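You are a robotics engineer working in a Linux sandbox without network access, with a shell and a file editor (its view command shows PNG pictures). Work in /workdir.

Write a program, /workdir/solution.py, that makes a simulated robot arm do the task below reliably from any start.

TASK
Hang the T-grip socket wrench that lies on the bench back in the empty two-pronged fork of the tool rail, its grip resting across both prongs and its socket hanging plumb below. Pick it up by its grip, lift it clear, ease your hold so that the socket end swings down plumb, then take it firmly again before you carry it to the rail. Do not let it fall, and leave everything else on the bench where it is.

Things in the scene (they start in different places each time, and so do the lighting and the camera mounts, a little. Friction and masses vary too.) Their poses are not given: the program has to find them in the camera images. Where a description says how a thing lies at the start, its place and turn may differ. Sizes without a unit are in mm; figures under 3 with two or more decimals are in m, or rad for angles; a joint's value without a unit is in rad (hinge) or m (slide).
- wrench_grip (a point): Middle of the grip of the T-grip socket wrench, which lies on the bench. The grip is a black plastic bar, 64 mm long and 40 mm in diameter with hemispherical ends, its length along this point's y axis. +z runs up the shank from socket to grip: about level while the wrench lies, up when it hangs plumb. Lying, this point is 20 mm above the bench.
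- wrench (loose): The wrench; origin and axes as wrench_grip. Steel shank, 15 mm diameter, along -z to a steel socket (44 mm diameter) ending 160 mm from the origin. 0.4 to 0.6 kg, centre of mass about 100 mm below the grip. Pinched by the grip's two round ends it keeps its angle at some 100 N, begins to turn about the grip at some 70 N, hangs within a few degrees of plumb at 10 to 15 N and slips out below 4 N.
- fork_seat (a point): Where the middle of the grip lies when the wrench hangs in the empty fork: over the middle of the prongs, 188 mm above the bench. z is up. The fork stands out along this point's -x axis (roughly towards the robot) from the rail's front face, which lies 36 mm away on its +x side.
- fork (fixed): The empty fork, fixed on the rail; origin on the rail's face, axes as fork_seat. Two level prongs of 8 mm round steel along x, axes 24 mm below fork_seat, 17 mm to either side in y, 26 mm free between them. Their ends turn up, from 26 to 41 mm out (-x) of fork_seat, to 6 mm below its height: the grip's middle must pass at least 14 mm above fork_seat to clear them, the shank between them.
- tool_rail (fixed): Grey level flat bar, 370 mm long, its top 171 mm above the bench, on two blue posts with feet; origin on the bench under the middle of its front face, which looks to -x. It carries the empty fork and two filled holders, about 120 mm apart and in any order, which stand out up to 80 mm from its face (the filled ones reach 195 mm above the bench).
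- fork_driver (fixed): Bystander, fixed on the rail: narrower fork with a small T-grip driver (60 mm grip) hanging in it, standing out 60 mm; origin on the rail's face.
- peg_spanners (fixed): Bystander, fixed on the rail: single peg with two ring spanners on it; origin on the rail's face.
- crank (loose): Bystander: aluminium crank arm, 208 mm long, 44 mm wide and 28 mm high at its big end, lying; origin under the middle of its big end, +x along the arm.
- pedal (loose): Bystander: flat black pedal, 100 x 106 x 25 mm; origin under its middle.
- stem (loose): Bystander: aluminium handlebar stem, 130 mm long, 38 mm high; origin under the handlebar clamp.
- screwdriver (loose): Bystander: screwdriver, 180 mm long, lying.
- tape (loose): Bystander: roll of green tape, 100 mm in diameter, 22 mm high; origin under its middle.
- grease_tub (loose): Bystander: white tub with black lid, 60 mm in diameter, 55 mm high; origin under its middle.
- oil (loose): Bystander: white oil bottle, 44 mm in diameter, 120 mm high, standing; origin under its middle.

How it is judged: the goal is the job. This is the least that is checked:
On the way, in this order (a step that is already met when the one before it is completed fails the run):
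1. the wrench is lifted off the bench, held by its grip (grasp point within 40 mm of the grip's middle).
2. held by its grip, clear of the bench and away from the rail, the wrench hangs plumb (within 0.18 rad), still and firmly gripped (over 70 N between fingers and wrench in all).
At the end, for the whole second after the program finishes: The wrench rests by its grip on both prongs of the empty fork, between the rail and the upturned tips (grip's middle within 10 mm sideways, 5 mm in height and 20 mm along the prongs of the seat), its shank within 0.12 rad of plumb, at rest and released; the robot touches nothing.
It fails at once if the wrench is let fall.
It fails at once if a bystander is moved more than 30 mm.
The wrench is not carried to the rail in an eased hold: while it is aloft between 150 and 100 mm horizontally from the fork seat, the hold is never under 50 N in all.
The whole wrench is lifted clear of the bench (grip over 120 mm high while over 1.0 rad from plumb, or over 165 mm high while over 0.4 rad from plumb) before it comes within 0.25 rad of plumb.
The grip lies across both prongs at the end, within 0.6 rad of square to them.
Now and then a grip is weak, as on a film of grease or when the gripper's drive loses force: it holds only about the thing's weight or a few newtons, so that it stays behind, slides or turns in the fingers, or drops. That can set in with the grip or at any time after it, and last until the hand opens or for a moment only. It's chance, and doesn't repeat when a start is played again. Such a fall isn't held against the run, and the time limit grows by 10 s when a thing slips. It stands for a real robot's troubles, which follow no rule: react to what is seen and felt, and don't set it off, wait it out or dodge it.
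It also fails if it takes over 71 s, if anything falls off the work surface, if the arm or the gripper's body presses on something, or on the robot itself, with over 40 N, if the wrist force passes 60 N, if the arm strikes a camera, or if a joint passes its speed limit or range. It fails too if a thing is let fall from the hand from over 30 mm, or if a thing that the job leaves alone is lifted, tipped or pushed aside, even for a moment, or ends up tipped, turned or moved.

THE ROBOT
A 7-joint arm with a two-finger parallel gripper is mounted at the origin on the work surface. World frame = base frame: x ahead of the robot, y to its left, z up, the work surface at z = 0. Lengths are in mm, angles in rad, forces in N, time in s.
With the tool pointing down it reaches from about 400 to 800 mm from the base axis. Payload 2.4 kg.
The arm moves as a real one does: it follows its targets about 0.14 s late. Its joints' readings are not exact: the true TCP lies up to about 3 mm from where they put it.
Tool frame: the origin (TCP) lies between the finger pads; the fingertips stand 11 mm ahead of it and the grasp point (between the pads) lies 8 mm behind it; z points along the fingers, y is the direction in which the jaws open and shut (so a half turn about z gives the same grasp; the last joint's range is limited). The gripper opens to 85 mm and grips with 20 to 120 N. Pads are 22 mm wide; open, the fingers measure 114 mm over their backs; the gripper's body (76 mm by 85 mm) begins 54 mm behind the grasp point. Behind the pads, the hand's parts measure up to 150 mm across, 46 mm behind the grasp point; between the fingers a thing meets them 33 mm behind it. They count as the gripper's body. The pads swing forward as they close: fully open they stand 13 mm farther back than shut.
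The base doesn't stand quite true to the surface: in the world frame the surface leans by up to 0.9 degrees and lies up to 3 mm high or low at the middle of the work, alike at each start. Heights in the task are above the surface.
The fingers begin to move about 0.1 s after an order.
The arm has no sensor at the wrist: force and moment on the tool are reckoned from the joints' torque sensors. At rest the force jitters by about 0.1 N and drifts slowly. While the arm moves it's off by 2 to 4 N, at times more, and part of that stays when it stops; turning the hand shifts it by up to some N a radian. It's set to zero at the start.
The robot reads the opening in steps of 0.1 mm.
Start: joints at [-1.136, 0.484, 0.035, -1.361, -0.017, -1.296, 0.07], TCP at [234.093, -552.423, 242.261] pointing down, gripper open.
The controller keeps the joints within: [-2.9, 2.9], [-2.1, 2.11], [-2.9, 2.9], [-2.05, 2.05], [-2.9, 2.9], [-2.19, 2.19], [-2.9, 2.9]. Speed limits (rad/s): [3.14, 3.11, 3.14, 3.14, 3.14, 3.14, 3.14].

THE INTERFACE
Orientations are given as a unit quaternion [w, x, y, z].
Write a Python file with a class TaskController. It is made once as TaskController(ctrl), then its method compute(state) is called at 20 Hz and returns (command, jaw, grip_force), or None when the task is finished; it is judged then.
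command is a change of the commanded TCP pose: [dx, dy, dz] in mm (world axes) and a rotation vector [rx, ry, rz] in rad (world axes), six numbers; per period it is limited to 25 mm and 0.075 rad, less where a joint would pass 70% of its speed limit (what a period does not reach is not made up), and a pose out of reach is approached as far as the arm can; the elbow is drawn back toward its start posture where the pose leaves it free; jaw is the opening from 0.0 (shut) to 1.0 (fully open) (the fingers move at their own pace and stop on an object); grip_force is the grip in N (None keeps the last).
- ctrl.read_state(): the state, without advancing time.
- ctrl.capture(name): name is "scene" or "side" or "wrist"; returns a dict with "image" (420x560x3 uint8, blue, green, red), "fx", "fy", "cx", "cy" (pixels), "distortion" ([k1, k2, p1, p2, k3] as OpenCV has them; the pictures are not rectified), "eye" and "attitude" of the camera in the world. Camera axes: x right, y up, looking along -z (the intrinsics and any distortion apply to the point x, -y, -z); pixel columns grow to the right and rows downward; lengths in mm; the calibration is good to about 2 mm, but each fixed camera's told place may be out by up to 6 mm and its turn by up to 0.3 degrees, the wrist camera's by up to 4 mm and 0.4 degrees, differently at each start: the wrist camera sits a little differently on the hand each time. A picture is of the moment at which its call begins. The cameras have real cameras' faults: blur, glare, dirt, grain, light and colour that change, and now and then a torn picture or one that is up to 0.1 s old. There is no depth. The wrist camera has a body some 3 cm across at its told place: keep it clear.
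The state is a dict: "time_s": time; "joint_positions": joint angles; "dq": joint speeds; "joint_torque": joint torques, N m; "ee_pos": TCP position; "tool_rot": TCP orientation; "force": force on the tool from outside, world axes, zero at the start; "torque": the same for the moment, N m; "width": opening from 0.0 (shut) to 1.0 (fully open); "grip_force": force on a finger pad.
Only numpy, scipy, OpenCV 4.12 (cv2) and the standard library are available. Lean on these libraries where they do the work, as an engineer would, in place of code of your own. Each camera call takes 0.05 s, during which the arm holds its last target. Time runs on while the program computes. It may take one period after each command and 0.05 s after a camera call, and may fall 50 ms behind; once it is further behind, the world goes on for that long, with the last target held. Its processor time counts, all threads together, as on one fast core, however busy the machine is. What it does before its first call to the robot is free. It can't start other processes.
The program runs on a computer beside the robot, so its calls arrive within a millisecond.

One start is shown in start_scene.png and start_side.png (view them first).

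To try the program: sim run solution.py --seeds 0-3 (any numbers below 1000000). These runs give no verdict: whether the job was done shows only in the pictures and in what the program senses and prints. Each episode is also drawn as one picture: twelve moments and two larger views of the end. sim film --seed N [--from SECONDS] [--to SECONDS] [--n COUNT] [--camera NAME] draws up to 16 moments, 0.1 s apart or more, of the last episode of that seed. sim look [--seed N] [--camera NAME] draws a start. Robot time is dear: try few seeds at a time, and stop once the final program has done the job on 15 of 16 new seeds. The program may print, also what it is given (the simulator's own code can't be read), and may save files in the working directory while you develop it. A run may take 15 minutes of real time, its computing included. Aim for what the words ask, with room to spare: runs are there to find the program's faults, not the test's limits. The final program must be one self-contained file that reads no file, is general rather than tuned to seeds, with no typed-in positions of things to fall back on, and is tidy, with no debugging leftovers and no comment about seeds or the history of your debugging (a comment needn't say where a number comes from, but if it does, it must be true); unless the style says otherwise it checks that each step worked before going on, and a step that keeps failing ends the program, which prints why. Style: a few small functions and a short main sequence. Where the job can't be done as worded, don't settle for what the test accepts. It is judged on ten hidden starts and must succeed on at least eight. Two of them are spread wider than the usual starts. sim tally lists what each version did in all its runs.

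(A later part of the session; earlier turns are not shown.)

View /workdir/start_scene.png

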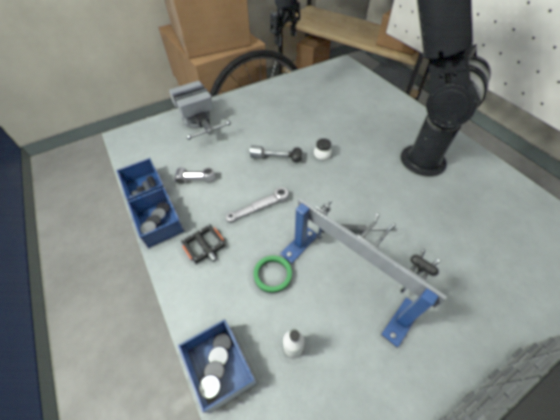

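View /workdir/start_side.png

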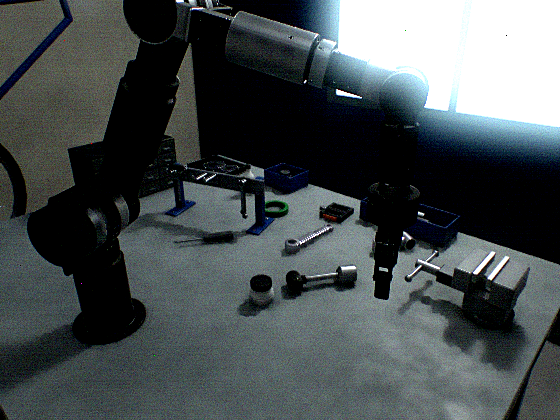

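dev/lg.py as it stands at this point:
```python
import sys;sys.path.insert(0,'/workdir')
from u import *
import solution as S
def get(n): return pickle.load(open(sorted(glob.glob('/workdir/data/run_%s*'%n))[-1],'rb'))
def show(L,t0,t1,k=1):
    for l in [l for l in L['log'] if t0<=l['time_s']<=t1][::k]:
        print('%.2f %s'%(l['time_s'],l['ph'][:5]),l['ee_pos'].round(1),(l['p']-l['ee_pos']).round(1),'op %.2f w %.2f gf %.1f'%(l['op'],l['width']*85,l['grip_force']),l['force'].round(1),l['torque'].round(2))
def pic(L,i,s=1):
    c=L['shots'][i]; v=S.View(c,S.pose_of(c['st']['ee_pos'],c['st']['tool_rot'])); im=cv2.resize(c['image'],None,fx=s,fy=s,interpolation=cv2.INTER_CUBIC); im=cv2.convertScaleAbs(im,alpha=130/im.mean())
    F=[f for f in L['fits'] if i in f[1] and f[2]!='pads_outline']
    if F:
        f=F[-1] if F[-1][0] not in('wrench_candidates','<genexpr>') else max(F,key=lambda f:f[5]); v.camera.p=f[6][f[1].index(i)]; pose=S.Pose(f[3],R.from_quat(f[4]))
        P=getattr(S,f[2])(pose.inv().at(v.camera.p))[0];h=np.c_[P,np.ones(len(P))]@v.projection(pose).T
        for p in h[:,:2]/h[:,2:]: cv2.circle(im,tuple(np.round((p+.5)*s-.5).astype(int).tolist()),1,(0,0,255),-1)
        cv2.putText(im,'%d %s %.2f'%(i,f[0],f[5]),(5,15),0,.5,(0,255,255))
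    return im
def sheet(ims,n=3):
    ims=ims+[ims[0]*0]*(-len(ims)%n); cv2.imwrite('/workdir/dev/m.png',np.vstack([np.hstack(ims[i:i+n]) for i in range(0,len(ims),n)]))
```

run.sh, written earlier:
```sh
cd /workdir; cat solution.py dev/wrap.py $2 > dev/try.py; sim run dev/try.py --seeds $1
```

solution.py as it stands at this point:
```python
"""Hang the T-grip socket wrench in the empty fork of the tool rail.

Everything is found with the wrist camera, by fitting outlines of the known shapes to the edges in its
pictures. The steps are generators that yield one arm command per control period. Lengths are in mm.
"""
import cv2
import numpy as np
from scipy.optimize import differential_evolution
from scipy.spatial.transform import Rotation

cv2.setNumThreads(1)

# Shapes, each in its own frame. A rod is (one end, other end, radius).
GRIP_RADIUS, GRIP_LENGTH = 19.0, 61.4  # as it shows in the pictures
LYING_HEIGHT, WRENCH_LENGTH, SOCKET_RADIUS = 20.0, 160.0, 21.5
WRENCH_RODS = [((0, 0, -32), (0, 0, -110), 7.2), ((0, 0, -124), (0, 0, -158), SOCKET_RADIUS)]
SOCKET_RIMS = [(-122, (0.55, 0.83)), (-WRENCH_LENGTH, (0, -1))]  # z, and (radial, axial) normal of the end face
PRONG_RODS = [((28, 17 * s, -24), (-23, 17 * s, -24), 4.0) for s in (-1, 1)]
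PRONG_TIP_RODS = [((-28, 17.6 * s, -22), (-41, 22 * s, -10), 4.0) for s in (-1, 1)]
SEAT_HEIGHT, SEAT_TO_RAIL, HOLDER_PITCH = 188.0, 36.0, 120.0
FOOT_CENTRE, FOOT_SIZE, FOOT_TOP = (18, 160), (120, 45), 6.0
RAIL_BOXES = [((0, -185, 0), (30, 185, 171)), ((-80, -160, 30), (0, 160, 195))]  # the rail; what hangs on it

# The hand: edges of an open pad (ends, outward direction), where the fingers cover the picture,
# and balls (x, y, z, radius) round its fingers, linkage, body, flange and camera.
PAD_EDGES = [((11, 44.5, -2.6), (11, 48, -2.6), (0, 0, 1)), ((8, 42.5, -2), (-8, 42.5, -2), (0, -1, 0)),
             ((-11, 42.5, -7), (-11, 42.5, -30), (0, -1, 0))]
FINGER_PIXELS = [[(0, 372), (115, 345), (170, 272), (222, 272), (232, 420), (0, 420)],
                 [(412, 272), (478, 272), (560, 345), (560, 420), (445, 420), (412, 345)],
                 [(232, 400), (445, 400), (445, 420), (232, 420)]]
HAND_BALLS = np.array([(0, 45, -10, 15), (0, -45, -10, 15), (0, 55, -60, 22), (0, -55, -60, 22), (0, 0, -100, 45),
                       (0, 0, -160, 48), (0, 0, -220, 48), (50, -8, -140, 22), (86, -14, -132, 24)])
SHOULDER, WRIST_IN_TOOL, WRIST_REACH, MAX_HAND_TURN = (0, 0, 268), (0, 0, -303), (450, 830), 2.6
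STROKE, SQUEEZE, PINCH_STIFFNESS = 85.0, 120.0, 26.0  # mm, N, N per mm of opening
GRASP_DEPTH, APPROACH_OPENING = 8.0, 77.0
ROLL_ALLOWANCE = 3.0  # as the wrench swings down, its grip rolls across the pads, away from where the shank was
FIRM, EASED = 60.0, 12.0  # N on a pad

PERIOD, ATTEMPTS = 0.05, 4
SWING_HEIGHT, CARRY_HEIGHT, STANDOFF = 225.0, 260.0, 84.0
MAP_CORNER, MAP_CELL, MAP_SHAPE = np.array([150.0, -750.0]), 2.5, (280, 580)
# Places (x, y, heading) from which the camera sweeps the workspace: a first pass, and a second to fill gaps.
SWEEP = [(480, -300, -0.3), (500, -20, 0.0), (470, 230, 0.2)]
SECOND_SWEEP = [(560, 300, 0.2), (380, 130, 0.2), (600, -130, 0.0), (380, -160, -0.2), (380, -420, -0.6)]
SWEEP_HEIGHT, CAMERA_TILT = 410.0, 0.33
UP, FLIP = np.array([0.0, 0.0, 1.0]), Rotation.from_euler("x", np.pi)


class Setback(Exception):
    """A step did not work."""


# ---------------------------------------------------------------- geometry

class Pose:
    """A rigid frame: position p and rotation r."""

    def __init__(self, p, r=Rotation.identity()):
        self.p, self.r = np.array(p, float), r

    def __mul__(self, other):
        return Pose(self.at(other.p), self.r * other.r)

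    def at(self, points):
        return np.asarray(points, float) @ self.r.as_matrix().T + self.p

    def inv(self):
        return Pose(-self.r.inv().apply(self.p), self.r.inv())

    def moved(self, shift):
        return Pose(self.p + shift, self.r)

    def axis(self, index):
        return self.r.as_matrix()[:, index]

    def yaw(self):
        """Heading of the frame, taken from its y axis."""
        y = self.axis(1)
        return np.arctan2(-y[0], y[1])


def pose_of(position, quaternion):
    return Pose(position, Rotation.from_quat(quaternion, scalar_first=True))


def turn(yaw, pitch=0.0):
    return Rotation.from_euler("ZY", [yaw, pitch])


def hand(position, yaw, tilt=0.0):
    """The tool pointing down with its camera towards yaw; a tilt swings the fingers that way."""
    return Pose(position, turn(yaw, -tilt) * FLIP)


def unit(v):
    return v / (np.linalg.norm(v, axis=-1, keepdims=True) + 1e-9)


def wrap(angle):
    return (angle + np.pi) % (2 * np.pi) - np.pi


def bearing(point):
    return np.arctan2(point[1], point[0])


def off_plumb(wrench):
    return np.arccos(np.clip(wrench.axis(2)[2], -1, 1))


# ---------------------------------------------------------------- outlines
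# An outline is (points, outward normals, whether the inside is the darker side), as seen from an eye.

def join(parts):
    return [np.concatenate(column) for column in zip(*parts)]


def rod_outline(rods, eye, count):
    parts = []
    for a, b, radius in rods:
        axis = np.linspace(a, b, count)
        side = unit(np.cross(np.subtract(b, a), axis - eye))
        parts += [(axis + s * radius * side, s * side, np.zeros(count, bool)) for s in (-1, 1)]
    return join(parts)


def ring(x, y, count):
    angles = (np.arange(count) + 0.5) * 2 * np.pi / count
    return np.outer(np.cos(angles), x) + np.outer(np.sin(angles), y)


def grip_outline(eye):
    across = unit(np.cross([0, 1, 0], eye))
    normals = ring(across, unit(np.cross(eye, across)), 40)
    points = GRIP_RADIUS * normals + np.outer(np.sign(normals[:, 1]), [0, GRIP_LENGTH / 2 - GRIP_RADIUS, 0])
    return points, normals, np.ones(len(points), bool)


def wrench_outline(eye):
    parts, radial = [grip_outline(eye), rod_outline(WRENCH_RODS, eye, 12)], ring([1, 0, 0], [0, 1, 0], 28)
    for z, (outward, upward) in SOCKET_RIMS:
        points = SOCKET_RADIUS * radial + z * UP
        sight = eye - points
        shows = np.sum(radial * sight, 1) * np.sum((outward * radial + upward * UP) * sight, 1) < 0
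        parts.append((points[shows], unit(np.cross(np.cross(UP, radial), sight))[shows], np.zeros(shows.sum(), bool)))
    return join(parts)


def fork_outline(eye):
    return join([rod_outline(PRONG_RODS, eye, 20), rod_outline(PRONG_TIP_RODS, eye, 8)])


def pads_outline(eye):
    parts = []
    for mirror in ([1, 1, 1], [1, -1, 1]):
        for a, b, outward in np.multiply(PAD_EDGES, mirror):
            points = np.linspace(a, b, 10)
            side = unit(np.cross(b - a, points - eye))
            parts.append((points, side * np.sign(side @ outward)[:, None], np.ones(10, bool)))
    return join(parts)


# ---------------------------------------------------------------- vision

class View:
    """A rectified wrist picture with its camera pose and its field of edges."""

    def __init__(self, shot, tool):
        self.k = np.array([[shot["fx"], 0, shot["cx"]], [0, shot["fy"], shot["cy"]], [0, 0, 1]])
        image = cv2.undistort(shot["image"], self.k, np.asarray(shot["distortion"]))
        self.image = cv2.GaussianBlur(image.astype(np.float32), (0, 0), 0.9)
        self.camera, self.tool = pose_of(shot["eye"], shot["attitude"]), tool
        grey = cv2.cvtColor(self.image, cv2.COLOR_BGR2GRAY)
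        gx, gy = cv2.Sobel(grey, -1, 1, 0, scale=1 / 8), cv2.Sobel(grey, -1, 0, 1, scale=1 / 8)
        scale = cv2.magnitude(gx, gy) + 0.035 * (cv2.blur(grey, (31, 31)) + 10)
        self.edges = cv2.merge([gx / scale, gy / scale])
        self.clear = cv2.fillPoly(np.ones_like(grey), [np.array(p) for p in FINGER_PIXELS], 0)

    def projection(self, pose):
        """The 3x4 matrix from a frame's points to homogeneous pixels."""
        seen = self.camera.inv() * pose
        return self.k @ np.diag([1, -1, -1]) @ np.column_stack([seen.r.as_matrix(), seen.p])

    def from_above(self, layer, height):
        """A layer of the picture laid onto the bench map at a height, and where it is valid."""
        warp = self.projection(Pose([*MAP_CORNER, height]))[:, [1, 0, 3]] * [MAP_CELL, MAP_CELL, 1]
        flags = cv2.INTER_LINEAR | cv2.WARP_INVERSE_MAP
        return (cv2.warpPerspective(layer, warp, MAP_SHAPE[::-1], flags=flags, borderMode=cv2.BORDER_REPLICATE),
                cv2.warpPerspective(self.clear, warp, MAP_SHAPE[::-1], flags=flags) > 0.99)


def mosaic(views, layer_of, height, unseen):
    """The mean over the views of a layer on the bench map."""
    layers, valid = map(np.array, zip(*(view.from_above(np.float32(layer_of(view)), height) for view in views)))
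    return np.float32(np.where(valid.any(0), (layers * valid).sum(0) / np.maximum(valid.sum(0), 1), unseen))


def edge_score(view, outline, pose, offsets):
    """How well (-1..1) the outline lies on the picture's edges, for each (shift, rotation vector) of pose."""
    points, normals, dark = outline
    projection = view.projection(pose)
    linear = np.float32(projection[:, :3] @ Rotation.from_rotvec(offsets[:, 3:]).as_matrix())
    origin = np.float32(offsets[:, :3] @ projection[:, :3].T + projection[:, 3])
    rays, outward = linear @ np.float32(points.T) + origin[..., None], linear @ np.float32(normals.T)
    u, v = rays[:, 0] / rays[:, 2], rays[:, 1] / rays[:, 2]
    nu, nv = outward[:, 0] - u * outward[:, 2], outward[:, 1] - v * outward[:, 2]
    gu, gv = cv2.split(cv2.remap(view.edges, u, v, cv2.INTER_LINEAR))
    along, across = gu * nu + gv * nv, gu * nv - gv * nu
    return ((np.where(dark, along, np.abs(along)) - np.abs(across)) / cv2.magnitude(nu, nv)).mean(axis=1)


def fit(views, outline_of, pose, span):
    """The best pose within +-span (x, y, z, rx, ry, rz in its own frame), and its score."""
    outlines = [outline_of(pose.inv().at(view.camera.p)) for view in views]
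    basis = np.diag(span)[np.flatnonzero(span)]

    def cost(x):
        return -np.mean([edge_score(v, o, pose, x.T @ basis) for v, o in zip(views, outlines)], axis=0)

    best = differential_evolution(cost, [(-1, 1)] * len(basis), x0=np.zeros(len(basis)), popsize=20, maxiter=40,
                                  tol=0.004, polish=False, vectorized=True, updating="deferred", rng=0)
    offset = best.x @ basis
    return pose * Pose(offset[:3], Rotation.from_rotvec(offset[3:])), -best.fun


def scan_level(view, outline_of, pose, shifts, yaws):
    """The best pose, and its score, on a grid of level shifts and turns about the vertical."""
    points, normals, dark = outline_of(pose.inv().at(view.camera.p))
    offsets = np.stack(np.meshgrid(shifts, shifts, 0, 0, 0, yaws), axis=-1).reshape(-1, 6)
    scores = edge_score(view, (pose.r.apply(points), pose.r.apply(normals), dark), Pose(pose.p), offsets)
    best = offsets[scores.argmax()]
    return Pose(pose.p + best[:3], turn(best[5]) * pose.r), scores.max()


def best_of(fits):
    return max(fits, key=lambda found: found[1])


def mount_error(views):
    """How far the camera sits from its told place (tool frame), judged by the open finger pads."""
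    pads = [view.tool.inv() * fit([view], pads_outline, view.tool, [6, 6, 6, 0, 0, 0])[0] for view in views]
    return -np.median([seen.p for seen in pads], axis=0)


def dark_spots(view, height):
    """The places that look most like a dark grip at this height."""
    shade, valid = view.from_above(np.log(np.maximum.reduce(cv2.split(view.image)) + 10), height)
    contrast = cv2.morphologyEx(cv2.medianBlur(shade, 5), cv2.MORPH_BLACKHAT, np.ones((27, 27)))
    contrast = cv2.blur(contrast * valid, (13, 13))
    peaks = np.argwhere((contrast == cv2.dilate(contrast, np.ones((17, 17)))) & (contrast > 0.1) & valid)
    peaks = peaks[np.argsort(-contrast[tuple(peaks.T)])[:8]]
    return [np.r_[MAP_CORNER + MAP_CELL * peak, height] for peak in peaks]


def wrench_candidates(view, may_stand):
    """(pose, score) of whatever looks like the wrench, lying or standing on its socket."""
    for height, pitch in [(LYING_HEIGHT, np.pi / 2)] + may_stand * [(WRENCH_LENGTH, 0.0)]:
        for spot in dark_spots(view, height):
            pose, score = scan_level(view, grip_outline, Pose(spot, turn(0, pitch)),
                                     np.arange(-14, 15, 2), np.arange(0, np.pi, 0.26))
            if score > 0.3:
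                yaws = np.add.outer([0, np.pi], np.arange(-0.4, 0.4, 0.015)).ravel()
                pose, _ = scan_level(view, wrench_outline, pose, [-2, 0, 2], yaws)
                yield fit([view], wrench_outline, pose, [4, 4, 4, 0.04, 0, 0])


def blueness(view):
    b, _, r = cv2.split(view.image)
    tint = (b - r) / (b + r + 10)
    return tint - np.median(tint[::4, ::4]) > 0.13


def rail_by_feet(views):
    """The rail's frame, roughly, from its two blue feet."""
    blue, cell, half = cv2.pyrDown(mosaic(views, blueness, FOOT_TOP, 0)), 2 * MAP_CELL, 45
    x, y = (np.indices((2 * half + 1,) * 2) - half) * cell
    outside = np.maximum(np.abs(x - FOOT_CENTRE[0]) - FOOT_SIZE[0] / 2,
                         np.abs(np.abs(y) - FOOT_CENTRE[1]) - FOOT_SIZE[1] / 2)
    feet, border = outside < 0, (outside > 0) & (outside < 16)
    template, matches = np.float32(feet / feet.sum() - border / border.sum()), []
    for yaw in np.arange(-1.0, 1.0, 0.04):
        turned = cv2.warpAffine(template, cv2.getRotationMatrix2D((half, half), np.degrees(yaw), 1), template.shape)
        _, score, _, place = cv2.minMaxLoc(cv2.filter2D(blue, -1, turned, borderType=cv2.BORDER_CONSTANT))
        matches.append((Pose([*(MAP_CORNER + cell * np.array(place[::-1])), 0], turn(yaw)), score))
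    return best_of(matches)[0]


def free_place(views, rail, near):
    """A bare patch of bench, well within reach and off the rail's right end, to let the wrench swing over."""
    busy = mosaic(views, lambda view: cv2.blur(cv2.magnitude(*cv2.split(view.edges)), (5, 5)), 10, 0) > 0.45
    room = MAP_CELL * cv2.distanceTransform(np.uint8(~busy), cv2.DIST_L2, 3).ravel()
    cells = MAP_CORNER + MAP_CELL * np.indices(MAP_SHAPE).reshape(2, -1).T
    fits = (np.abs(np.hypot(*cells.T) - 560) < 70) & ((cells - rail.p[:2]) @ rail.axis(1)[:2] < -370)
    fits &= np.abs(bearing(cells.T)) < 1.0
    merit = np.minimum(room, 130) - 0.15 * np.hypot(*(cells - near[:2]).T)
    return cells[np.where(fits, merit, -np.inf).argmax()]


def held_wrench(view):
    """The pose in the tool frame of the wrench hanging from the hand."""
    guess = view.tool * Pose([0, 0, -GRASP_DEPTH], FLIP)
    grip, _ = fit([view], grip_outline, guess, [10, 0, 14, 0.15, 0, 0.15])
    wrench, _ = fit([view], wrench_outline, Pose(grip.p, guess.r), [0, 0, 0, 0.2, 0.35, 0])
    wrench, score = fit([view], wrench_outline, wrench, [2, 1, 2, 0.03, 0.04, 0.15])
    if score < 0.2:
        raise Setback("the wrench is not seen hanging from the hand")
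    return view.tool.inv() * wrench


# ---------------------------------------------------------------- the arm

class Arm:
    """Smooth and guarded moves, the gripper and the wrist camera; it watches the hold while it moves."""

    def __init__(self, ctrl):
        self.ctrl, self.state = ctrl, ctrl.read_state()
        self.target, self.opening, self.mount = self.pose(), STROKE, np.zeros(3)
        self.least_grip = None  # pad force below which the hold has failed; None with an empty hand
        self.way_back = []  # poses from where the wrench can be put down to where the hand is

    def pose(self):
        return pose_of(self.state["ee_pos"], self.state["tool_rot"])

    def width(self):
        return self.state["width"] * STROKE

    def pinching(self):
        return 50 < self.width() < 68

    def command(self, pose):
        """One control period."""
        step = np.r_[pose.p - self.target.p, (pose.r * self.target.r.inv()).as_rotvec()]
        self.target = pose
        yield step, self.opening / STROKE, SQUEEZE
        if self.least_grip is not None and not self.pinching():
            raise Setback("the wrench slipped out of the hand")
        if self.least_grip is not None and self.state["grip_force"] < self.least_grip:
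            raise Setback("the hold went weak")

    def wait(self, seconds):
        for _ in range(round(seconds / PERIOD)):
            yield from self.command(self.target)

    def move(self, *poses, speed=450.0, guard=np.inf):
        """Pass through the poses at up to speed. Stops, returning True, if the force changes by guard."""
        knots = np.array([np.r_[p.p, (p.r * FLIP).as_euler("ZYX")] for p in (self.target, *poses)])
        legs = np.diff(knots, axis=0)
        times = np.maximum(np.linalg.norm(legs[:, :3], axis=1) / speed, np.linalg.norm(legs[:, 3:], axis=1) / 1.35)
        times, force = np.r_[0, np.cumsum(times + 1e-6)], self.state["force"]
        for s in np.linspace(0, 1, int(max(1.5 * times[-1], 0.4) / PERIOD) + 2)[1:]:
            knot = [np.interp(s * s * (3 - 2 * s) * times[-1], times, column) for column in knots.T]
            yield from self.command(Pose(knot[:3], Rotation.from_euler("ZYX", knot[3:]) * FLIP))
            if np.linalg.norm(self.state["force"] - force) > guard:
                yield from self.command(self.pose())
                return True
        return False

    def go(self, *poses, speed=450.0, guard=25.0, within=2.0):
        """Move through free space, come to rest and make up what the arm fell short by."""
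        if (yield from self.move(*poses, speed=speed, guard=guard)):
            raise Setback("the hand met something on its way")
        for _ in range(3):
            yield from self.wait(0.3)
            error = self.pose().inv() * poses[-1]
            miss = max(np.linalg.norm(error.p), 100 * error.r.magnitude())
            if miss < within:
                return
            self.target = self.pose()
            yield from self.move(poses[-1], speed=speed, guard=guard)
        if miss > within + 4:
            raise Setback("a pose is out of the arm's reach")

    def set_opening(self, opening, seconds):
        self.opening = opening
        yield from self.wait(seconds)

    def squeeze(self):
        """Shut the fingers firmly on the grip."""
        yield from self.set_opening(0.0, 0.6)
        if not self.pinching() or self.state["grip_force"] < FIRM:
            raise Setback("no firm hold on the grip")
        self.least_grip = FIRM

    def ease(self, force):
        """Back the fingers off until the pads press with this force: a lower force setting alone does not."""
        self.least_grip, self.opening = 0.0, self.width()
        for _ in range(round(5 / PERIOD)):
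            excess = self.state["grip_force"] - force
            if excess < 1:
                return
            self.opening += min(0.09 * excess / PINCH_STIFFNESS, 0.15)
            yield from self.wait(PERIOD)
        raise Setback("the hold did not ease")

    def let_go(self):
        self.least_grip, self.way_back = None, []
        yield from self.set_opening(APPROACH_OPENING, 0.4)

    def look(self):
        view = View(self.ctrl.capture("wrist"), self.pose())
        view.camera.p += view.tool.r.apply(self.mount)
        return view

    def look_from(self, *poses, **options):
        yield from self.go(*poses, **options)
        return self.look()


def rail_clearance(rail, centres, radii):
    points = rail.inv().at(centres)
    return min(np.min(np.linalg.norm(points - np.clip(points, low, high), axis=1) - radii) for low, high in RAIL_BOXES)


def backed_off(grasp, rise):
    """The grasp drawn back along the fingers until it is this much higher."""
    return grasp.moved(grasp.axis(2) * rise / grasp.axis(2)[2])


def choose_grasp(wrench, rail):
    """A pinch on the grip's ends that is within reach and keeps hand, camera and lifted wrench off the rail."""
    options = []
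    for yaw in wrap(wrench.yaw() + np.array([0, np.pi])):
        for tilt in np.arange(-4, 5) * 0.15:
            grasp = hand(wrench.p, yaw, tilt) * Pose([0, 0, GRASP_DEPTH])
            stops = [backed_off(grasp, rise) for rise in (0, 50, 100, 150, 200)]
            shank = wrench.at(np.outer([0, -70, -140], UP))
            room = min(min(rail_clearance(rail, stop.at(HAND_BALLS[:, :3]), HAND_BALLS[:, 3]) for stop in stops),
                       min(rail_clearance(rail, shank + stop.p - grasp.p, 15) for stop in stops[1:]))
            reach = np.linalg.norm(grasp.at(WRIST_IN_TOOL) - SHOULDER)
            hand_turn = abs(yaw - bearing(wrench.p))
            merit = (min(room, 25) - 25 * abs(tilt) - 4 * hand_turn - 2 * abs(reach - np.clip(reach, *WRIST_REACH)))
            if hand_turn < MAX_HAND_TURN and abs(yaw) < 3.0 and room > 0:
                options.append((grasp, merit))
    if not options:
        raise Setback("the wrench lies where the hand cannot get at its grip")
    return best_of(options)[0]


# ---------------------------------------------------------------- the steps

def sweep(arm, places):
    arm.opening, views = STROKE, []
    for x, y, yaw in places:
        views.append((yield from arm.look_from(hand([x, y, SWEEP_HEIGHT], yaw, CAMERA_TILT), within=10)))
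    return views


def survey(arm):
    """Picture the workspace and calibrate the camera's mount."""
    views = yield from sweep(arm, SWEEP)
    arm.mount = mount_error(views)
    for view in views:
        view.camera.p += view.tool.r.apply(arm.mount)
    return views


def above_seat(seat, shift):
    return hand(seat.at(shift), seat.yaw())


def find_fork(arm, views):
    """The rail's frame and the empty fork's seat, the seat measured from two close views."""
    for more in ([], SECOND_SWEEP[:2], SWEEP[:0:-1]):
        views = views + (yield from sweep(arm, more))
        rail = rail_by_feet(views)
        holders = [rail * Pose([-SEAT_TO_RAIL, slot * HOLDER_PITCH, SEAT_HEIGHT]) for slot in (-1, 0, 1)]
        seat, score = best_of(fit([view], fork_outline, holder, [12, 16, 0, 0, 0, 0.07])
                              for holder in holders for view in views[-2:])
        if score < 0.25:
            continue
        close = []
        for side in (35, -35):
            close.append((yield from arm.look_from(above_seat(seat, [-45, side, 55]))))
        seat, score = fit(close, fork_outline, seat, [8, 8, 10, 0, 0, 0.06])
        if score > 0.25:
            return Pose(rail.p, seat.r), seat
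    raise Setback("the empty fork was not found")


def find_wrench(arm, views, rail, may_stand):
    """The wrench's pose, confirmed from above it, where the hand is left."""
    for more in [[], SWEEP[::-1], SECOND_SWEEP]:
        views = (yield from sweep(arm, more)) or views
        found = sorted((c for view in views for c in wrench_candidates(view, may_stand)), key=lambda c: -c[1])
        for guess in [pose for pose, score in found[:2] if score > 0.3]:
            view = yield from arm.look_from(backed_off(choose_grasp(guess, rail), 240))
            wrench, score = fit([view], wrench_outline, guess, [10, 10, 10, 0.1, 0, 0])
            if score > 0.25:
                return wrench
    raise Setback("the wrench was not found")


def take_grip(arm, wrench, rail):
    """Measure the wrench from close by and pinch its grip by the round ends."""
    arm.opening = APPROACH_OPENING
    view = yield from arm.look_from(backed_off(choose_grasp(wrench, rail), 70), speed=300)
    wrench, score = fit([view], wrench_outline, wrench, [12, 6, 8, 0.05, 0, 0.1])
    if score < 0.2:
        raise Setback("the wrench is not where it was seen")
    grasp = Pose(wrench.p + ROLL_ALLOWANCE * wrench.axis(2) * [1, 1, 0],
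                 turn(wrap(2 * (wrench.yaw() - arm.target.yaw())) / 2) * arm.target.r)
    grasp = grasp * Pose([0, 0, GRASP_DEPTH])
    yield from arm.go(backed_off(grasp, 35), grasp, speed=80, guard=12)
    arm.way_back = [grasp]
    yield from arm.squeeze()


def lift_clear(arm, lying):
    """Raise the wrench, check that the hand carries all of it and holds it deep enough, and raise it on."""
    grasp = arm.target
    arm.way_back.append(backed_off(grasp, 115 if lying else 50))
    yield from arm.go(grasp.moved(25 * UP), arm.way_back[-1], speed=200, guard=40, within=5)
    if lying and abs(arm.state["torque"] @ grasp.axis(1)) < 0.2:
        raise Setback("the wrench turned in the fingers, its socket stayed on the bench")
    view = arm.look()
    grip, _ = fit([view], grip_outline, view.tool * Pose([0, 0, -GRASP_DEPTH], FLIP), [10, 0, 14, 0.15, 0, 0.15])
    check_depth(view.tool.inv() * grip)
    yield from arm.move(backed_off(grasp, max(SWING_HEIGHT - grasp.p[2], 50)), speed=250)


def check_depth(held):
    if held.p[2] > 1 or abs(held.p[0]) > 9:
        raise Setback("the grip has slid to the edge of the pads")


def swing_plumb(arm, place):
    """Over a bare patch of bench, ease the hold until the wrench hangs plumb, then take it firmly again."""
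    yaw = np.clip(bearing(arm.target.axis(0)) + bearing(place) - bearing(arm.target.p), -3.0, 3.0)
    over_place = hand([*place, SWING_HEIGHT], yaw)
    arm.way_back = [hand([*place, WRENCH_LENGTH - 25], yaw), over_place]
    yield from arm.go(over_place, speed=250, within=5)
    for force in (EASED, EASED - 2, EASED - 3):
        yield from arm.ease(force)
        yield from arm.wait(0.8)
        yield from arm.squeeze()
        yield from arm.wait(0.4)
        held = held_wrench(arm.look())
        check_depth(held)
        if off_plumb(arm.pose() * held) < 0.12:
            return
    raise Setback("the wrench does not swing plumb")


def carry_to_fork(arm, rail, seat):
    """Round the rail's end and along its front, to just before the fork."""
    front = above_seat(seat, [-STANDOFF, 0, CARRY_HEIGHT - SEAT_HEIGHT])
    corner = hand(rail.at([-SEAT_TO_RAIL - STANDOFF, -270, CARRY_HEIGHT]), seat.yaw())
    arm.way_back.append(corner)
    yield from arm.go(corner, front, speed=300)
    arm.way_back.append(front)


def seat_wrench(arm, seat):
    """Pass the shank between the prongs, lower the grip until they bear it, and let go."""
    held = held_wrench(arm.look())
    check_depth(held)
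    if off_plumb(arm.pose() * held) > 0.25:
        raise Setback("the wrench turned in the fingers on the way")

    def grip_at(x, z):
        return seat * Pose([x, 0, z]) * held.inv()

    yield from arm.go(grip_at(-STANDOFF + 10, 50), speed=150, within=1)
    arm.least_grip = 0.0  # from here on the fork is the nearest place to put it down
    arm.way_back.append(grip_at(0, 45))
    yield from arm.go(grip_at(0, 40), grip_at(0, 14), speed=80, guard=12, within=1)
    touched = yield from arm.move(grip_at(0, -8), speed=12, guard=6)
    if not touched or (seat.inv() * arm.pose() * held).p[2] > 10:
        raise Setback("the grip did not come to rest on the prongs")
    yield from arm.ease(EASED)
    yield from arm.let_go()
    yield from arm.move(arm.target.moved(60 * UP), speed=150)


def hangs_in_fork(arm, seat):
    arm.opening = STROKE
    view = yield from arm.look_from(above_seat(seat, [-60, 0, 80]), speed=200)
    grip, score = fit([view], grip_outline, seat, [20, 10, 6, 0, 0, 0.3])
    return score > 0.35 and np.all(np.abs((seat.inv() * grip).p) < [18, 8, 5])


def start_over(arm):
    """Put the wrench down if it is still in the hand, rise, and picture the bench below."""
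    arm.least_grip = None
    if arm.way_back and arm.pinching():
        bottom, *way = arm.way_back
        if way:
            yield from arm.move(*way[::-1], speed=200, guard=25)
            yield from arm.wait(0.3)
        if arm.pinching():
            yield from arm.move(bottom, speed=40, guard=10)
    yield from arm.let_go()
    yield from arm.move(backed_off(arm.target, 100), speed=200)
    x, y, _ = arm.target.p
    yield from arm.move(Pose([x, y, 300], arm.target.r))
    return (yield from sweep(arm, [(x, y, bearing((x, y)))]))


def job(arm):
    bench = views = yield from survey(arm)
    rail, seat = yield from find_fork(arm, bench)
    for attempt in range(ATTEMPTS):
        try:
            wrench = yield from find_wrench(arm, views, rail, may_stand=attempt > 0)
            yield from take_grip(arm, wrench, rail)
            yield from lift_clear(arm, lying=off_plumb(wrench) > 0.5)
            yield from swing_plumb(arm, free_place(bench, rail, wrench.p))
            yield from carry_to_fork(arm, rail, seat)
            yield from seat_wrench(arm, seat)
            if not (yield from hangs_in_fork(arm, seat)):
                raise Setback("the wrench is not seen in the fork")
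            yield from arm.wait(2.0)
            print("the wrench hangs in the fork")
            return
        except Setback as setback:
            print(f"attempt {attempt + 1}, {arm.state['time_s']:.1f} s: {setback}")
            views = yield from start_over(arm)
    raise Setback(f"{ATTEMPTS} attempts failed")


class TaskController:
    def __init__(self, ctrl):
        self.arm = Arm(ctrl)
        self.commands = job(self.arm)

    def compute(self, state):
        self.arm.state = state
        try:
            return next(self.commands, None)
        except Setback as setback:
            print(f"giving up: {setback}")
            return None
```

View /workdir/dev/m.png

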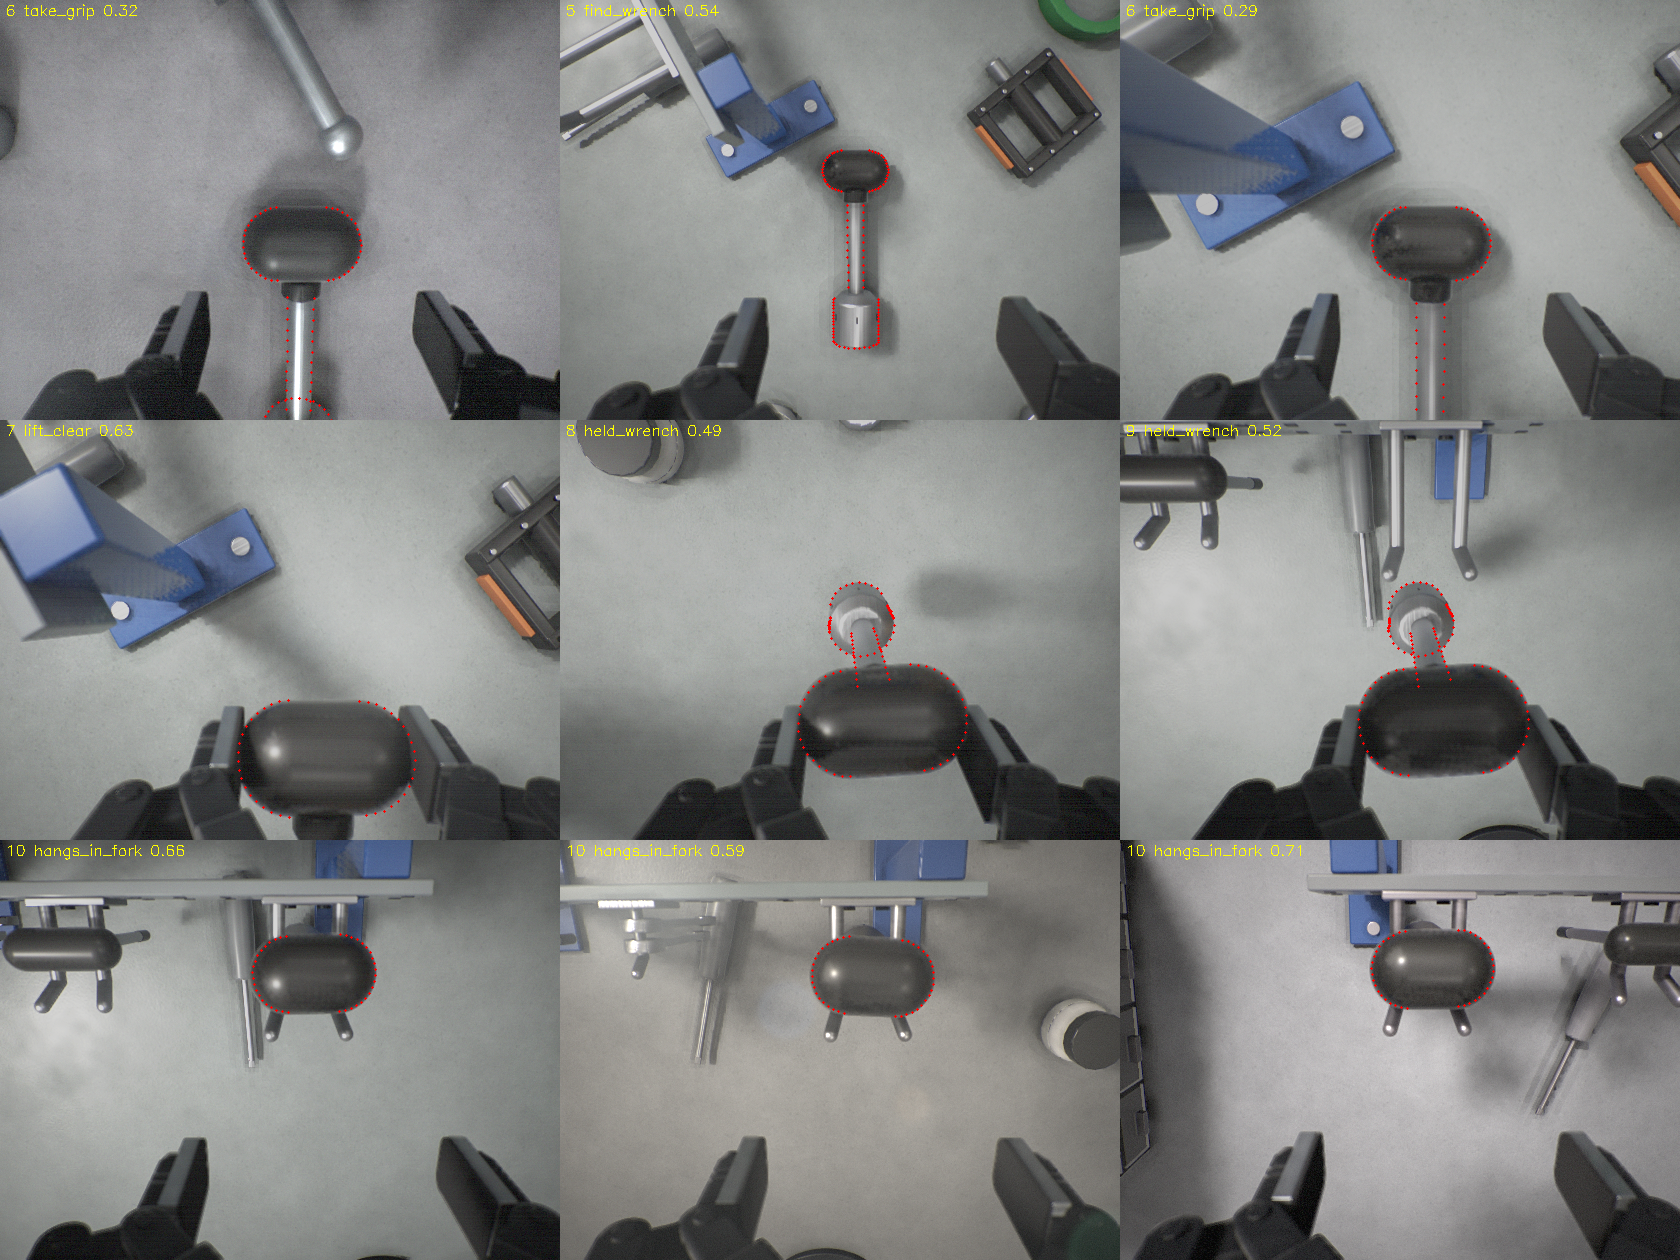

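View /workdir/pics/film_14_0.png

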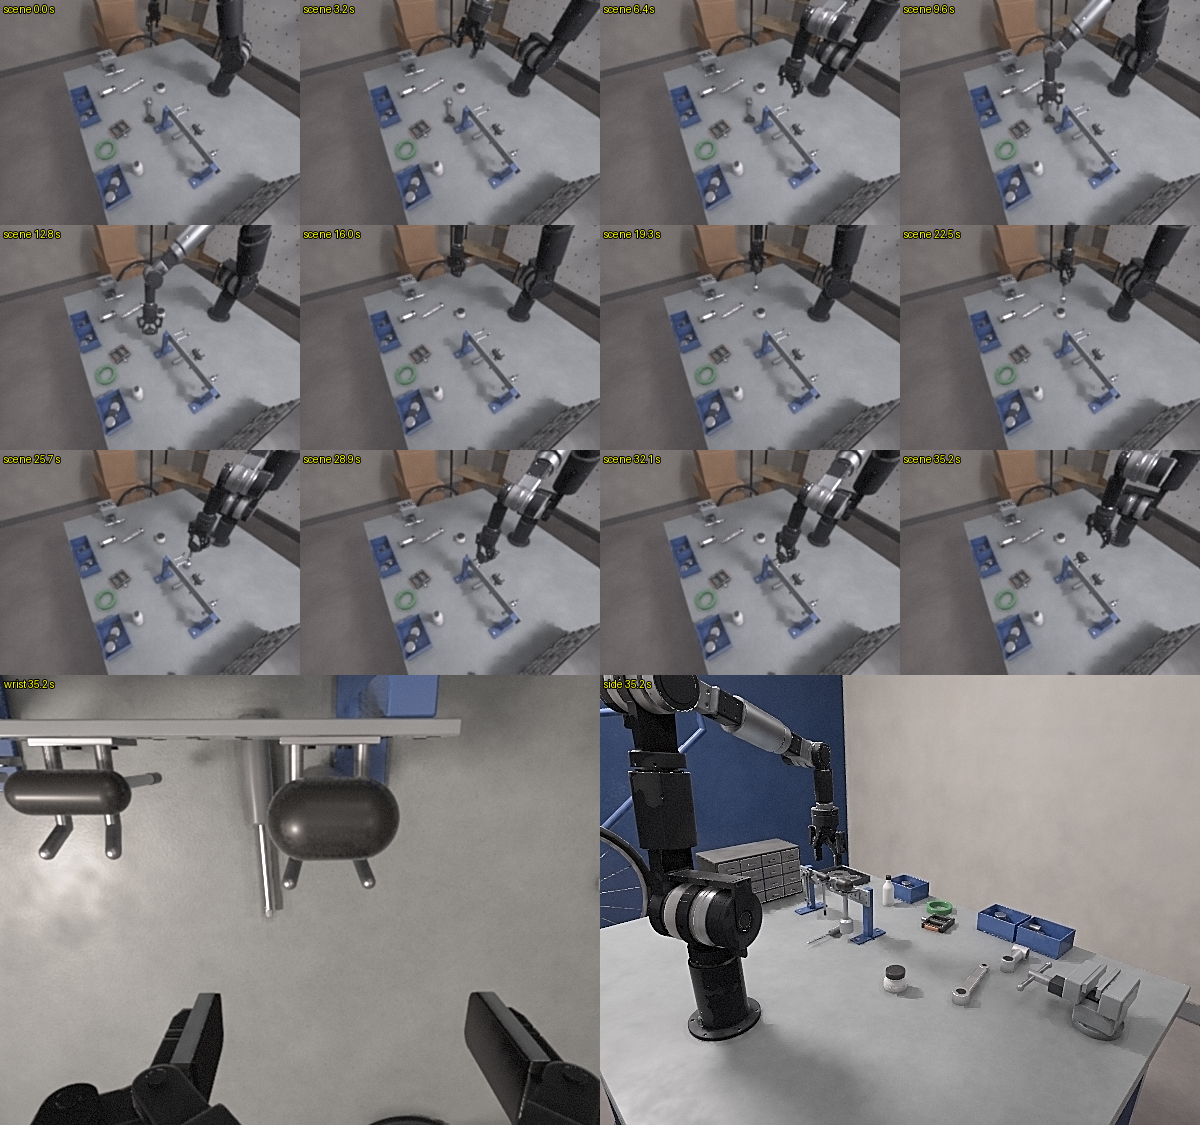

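```bash
cd /workdir; cat > dev/sw.py <<'E'
TMAX=22.5
_n=[0]
def inject(arm,st,r):
    if _ph[0]=='swing_plumb' and (arm.least_grip==0 or _n[0]>0):
        _n[0]+=1
        if _n[0]%3==1: arm.look()
    return r
E
bash dev/run.sh 0 dev/sw.py; cd dev; python3 -c "
from lg import *
L=get('');S_=L['shots'][8:]
ims=[]
for c in S_[:24]:
  im=cv2.convertScaleAbs(c['image'][130:,170:470],alpha=1.4);cv2.putText(im,'%.2f %.0f'%(c['st']['time_s'],c['st']['grip_force']),(5,15),0,.5,(0,255,255));cv2.line(im,(0,170),(300,170),(0,0,255));ims.append(im)
sheet(ims,6)
for n in ('218358053','218360568','218363206'):
  L=get(n);l=[x for x in L['log'] if x['ph'] in('survey','find_fork','find_wrench','carry_to_fork')]
  F=np.array([x['force'] for x in l]);T=np.array([x['torque'] for x in l])
  for i,j in((0,1),(1,0)): k=np.polyfit(F[:,i],T[:,j],1);print(k.round(3),T[:,j].std().round(2),(T[:,j]-np.polyval(k,F[:,i])).std().round(2))
"
```

View /workdir/dev/m.png

```text
seed 0: ran (23.97 s, 0.42 s of it while the program computed)
  peaks (forces smoothed over 0.04 s; joint_speed as a share of its limit): {'wrist_N': 23.21, 'joint_speed': 0.64}
  printed:
      find_fork [459.8 112.8 184.3] yaw 0.000 score 0.58 d [-0.3 -1.  -3.7]
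      find_wrench [566.    1.6  16.3] yaw 1.085 score 0.54 d [-3.  -1.6 -0.5]
      take_grip [567.1   2.6  20.4] yaw 1.093 score 0.28 d [1.2 1.  4.1]
      lift_clear [  0.5   0.  -10.6] 0.64 moment -1.97
      held [10.1 -0.9 -2. ] [-0.032  0.037 -0.071] plumb 0.049 score 0.49
    attempt 1, 22.5 s: the grip has slid to the edge of the pads
    run_218519078 mount [ 2.1 -1.9  3. ] survey 0.0 find_fo 4.2 find_wr 6.2 take_gr 8.0 lift_cl 11.6 swing_p 13.5 start_o 22.5
seed 0 drawn, picture: /workdir/pics/film_15_0.png
1 run
[-0.156  0.24 ] 0.38 0.15
[ 0.184 -0.021] 0.44 0.09
[0.027 0.062] 0.11 0.11
[-0.017 -0.009] 0.09 0.09
[-0.082  0.091] 0.14 0.12
[0.052 0.021] 0.08 0.06
```

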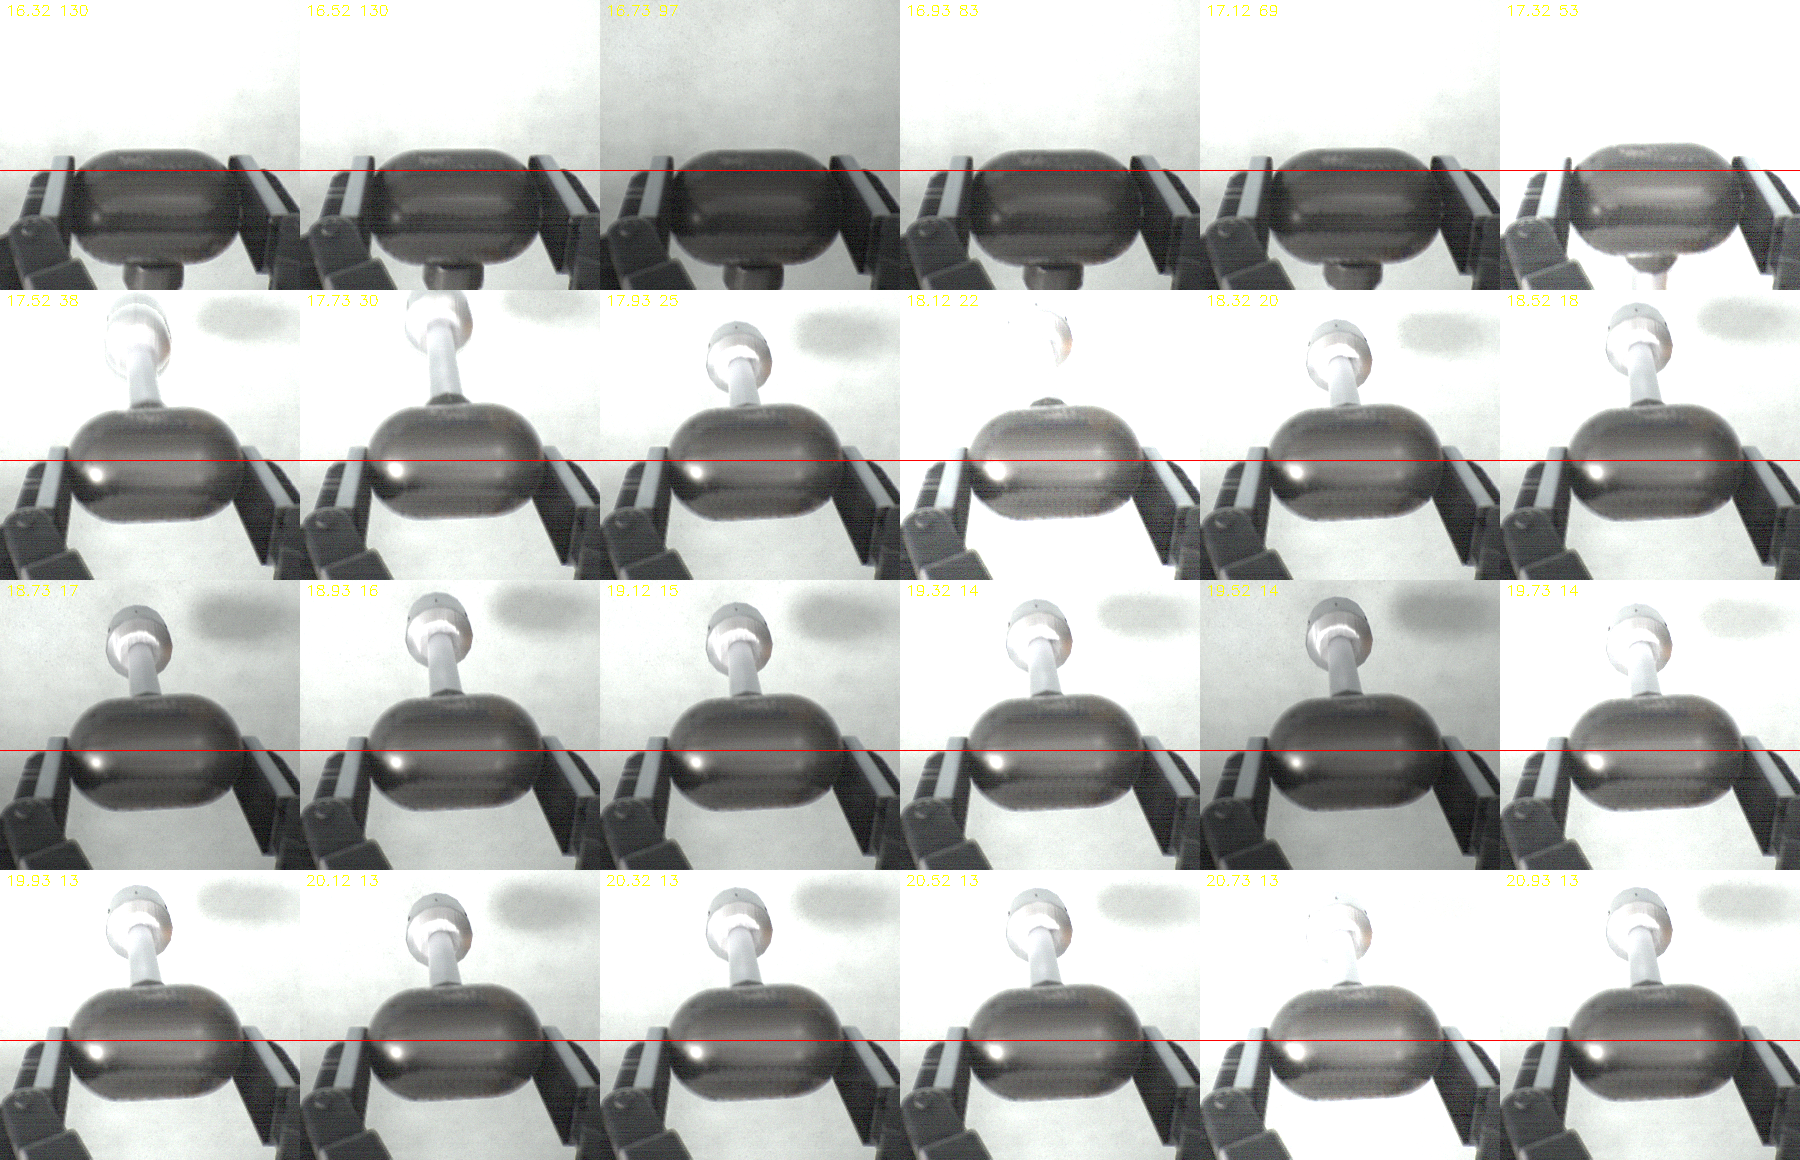

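```bash
cd /workdir; python3 - <<'E'
s=open('solution.py').read()
s=s.replace("min(0.09 * excess / PINCH_STIFFNESS, 0.15)","min(0.12 * excess / PINCH_STIFFNESS, 0.15 if self.state[\"grip_force\"] > 90 else 0.03)").replace("round(5 / PERIOD)","round(8 / PERIOD)")
open('solution.py','w').write(s)
E
sed -i 's/TMAX=22.5/TMAX=24.5/;s/%3==1/%4==1/' dev/sw.py; bash dev/run.sh 0 dev/sw.py; cd dev; python3 -c "
from lg import *
L=get('');S_=L['shots'][8:]
ims=[]
for c in S_[:24]:
  im=c['image'][130:,170:470].copy();cv2.putText(im,'%.2f %.0f'%(c['st']['time_s'],c['st']['grip_force']),(5,15),0,.5,(0,0,255));cv2.line(im,(0,170),(300,170),(0,0,255));ims.append(im)
sheet(ims,6)
"
```

View /workdir/dev/m.png

```text
seed 0: ran (25.93 s, 0.63 s of it while the program computed)
  peaks (forces smoothed over 0.04 s; joint_speed as a share of its limit): {'wrist_N': 23.23, 'joint_speed': 0.64}
  printed:
      find_fork [459.8 112.7 184.2] yaw -0.001 score 0.58 d [-0.3 -1.  -3.8]
      find_wrench [565.8   1.6  17.3] yaw 1.093 score 0.53 d [-3.1 -1.6  0.6]
      take_grip [567.2   2.5  20.2] yaw 1.088 score 0.29 d [1.4 0.9 2.8]
      lift_clear [  0.4  -0.  -10.4] 0.63 moment -2.18
    run_218635766 mount [ 2.1 -1.9  3. ] survey 0.0 find_fo 4.2 find_wr 6.4 take_gr 8.2 lift_cl 11.8 swing_p 13.8
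seed 0 drawn, picture: /workdir/pics/film_16_0.png
1 run
```

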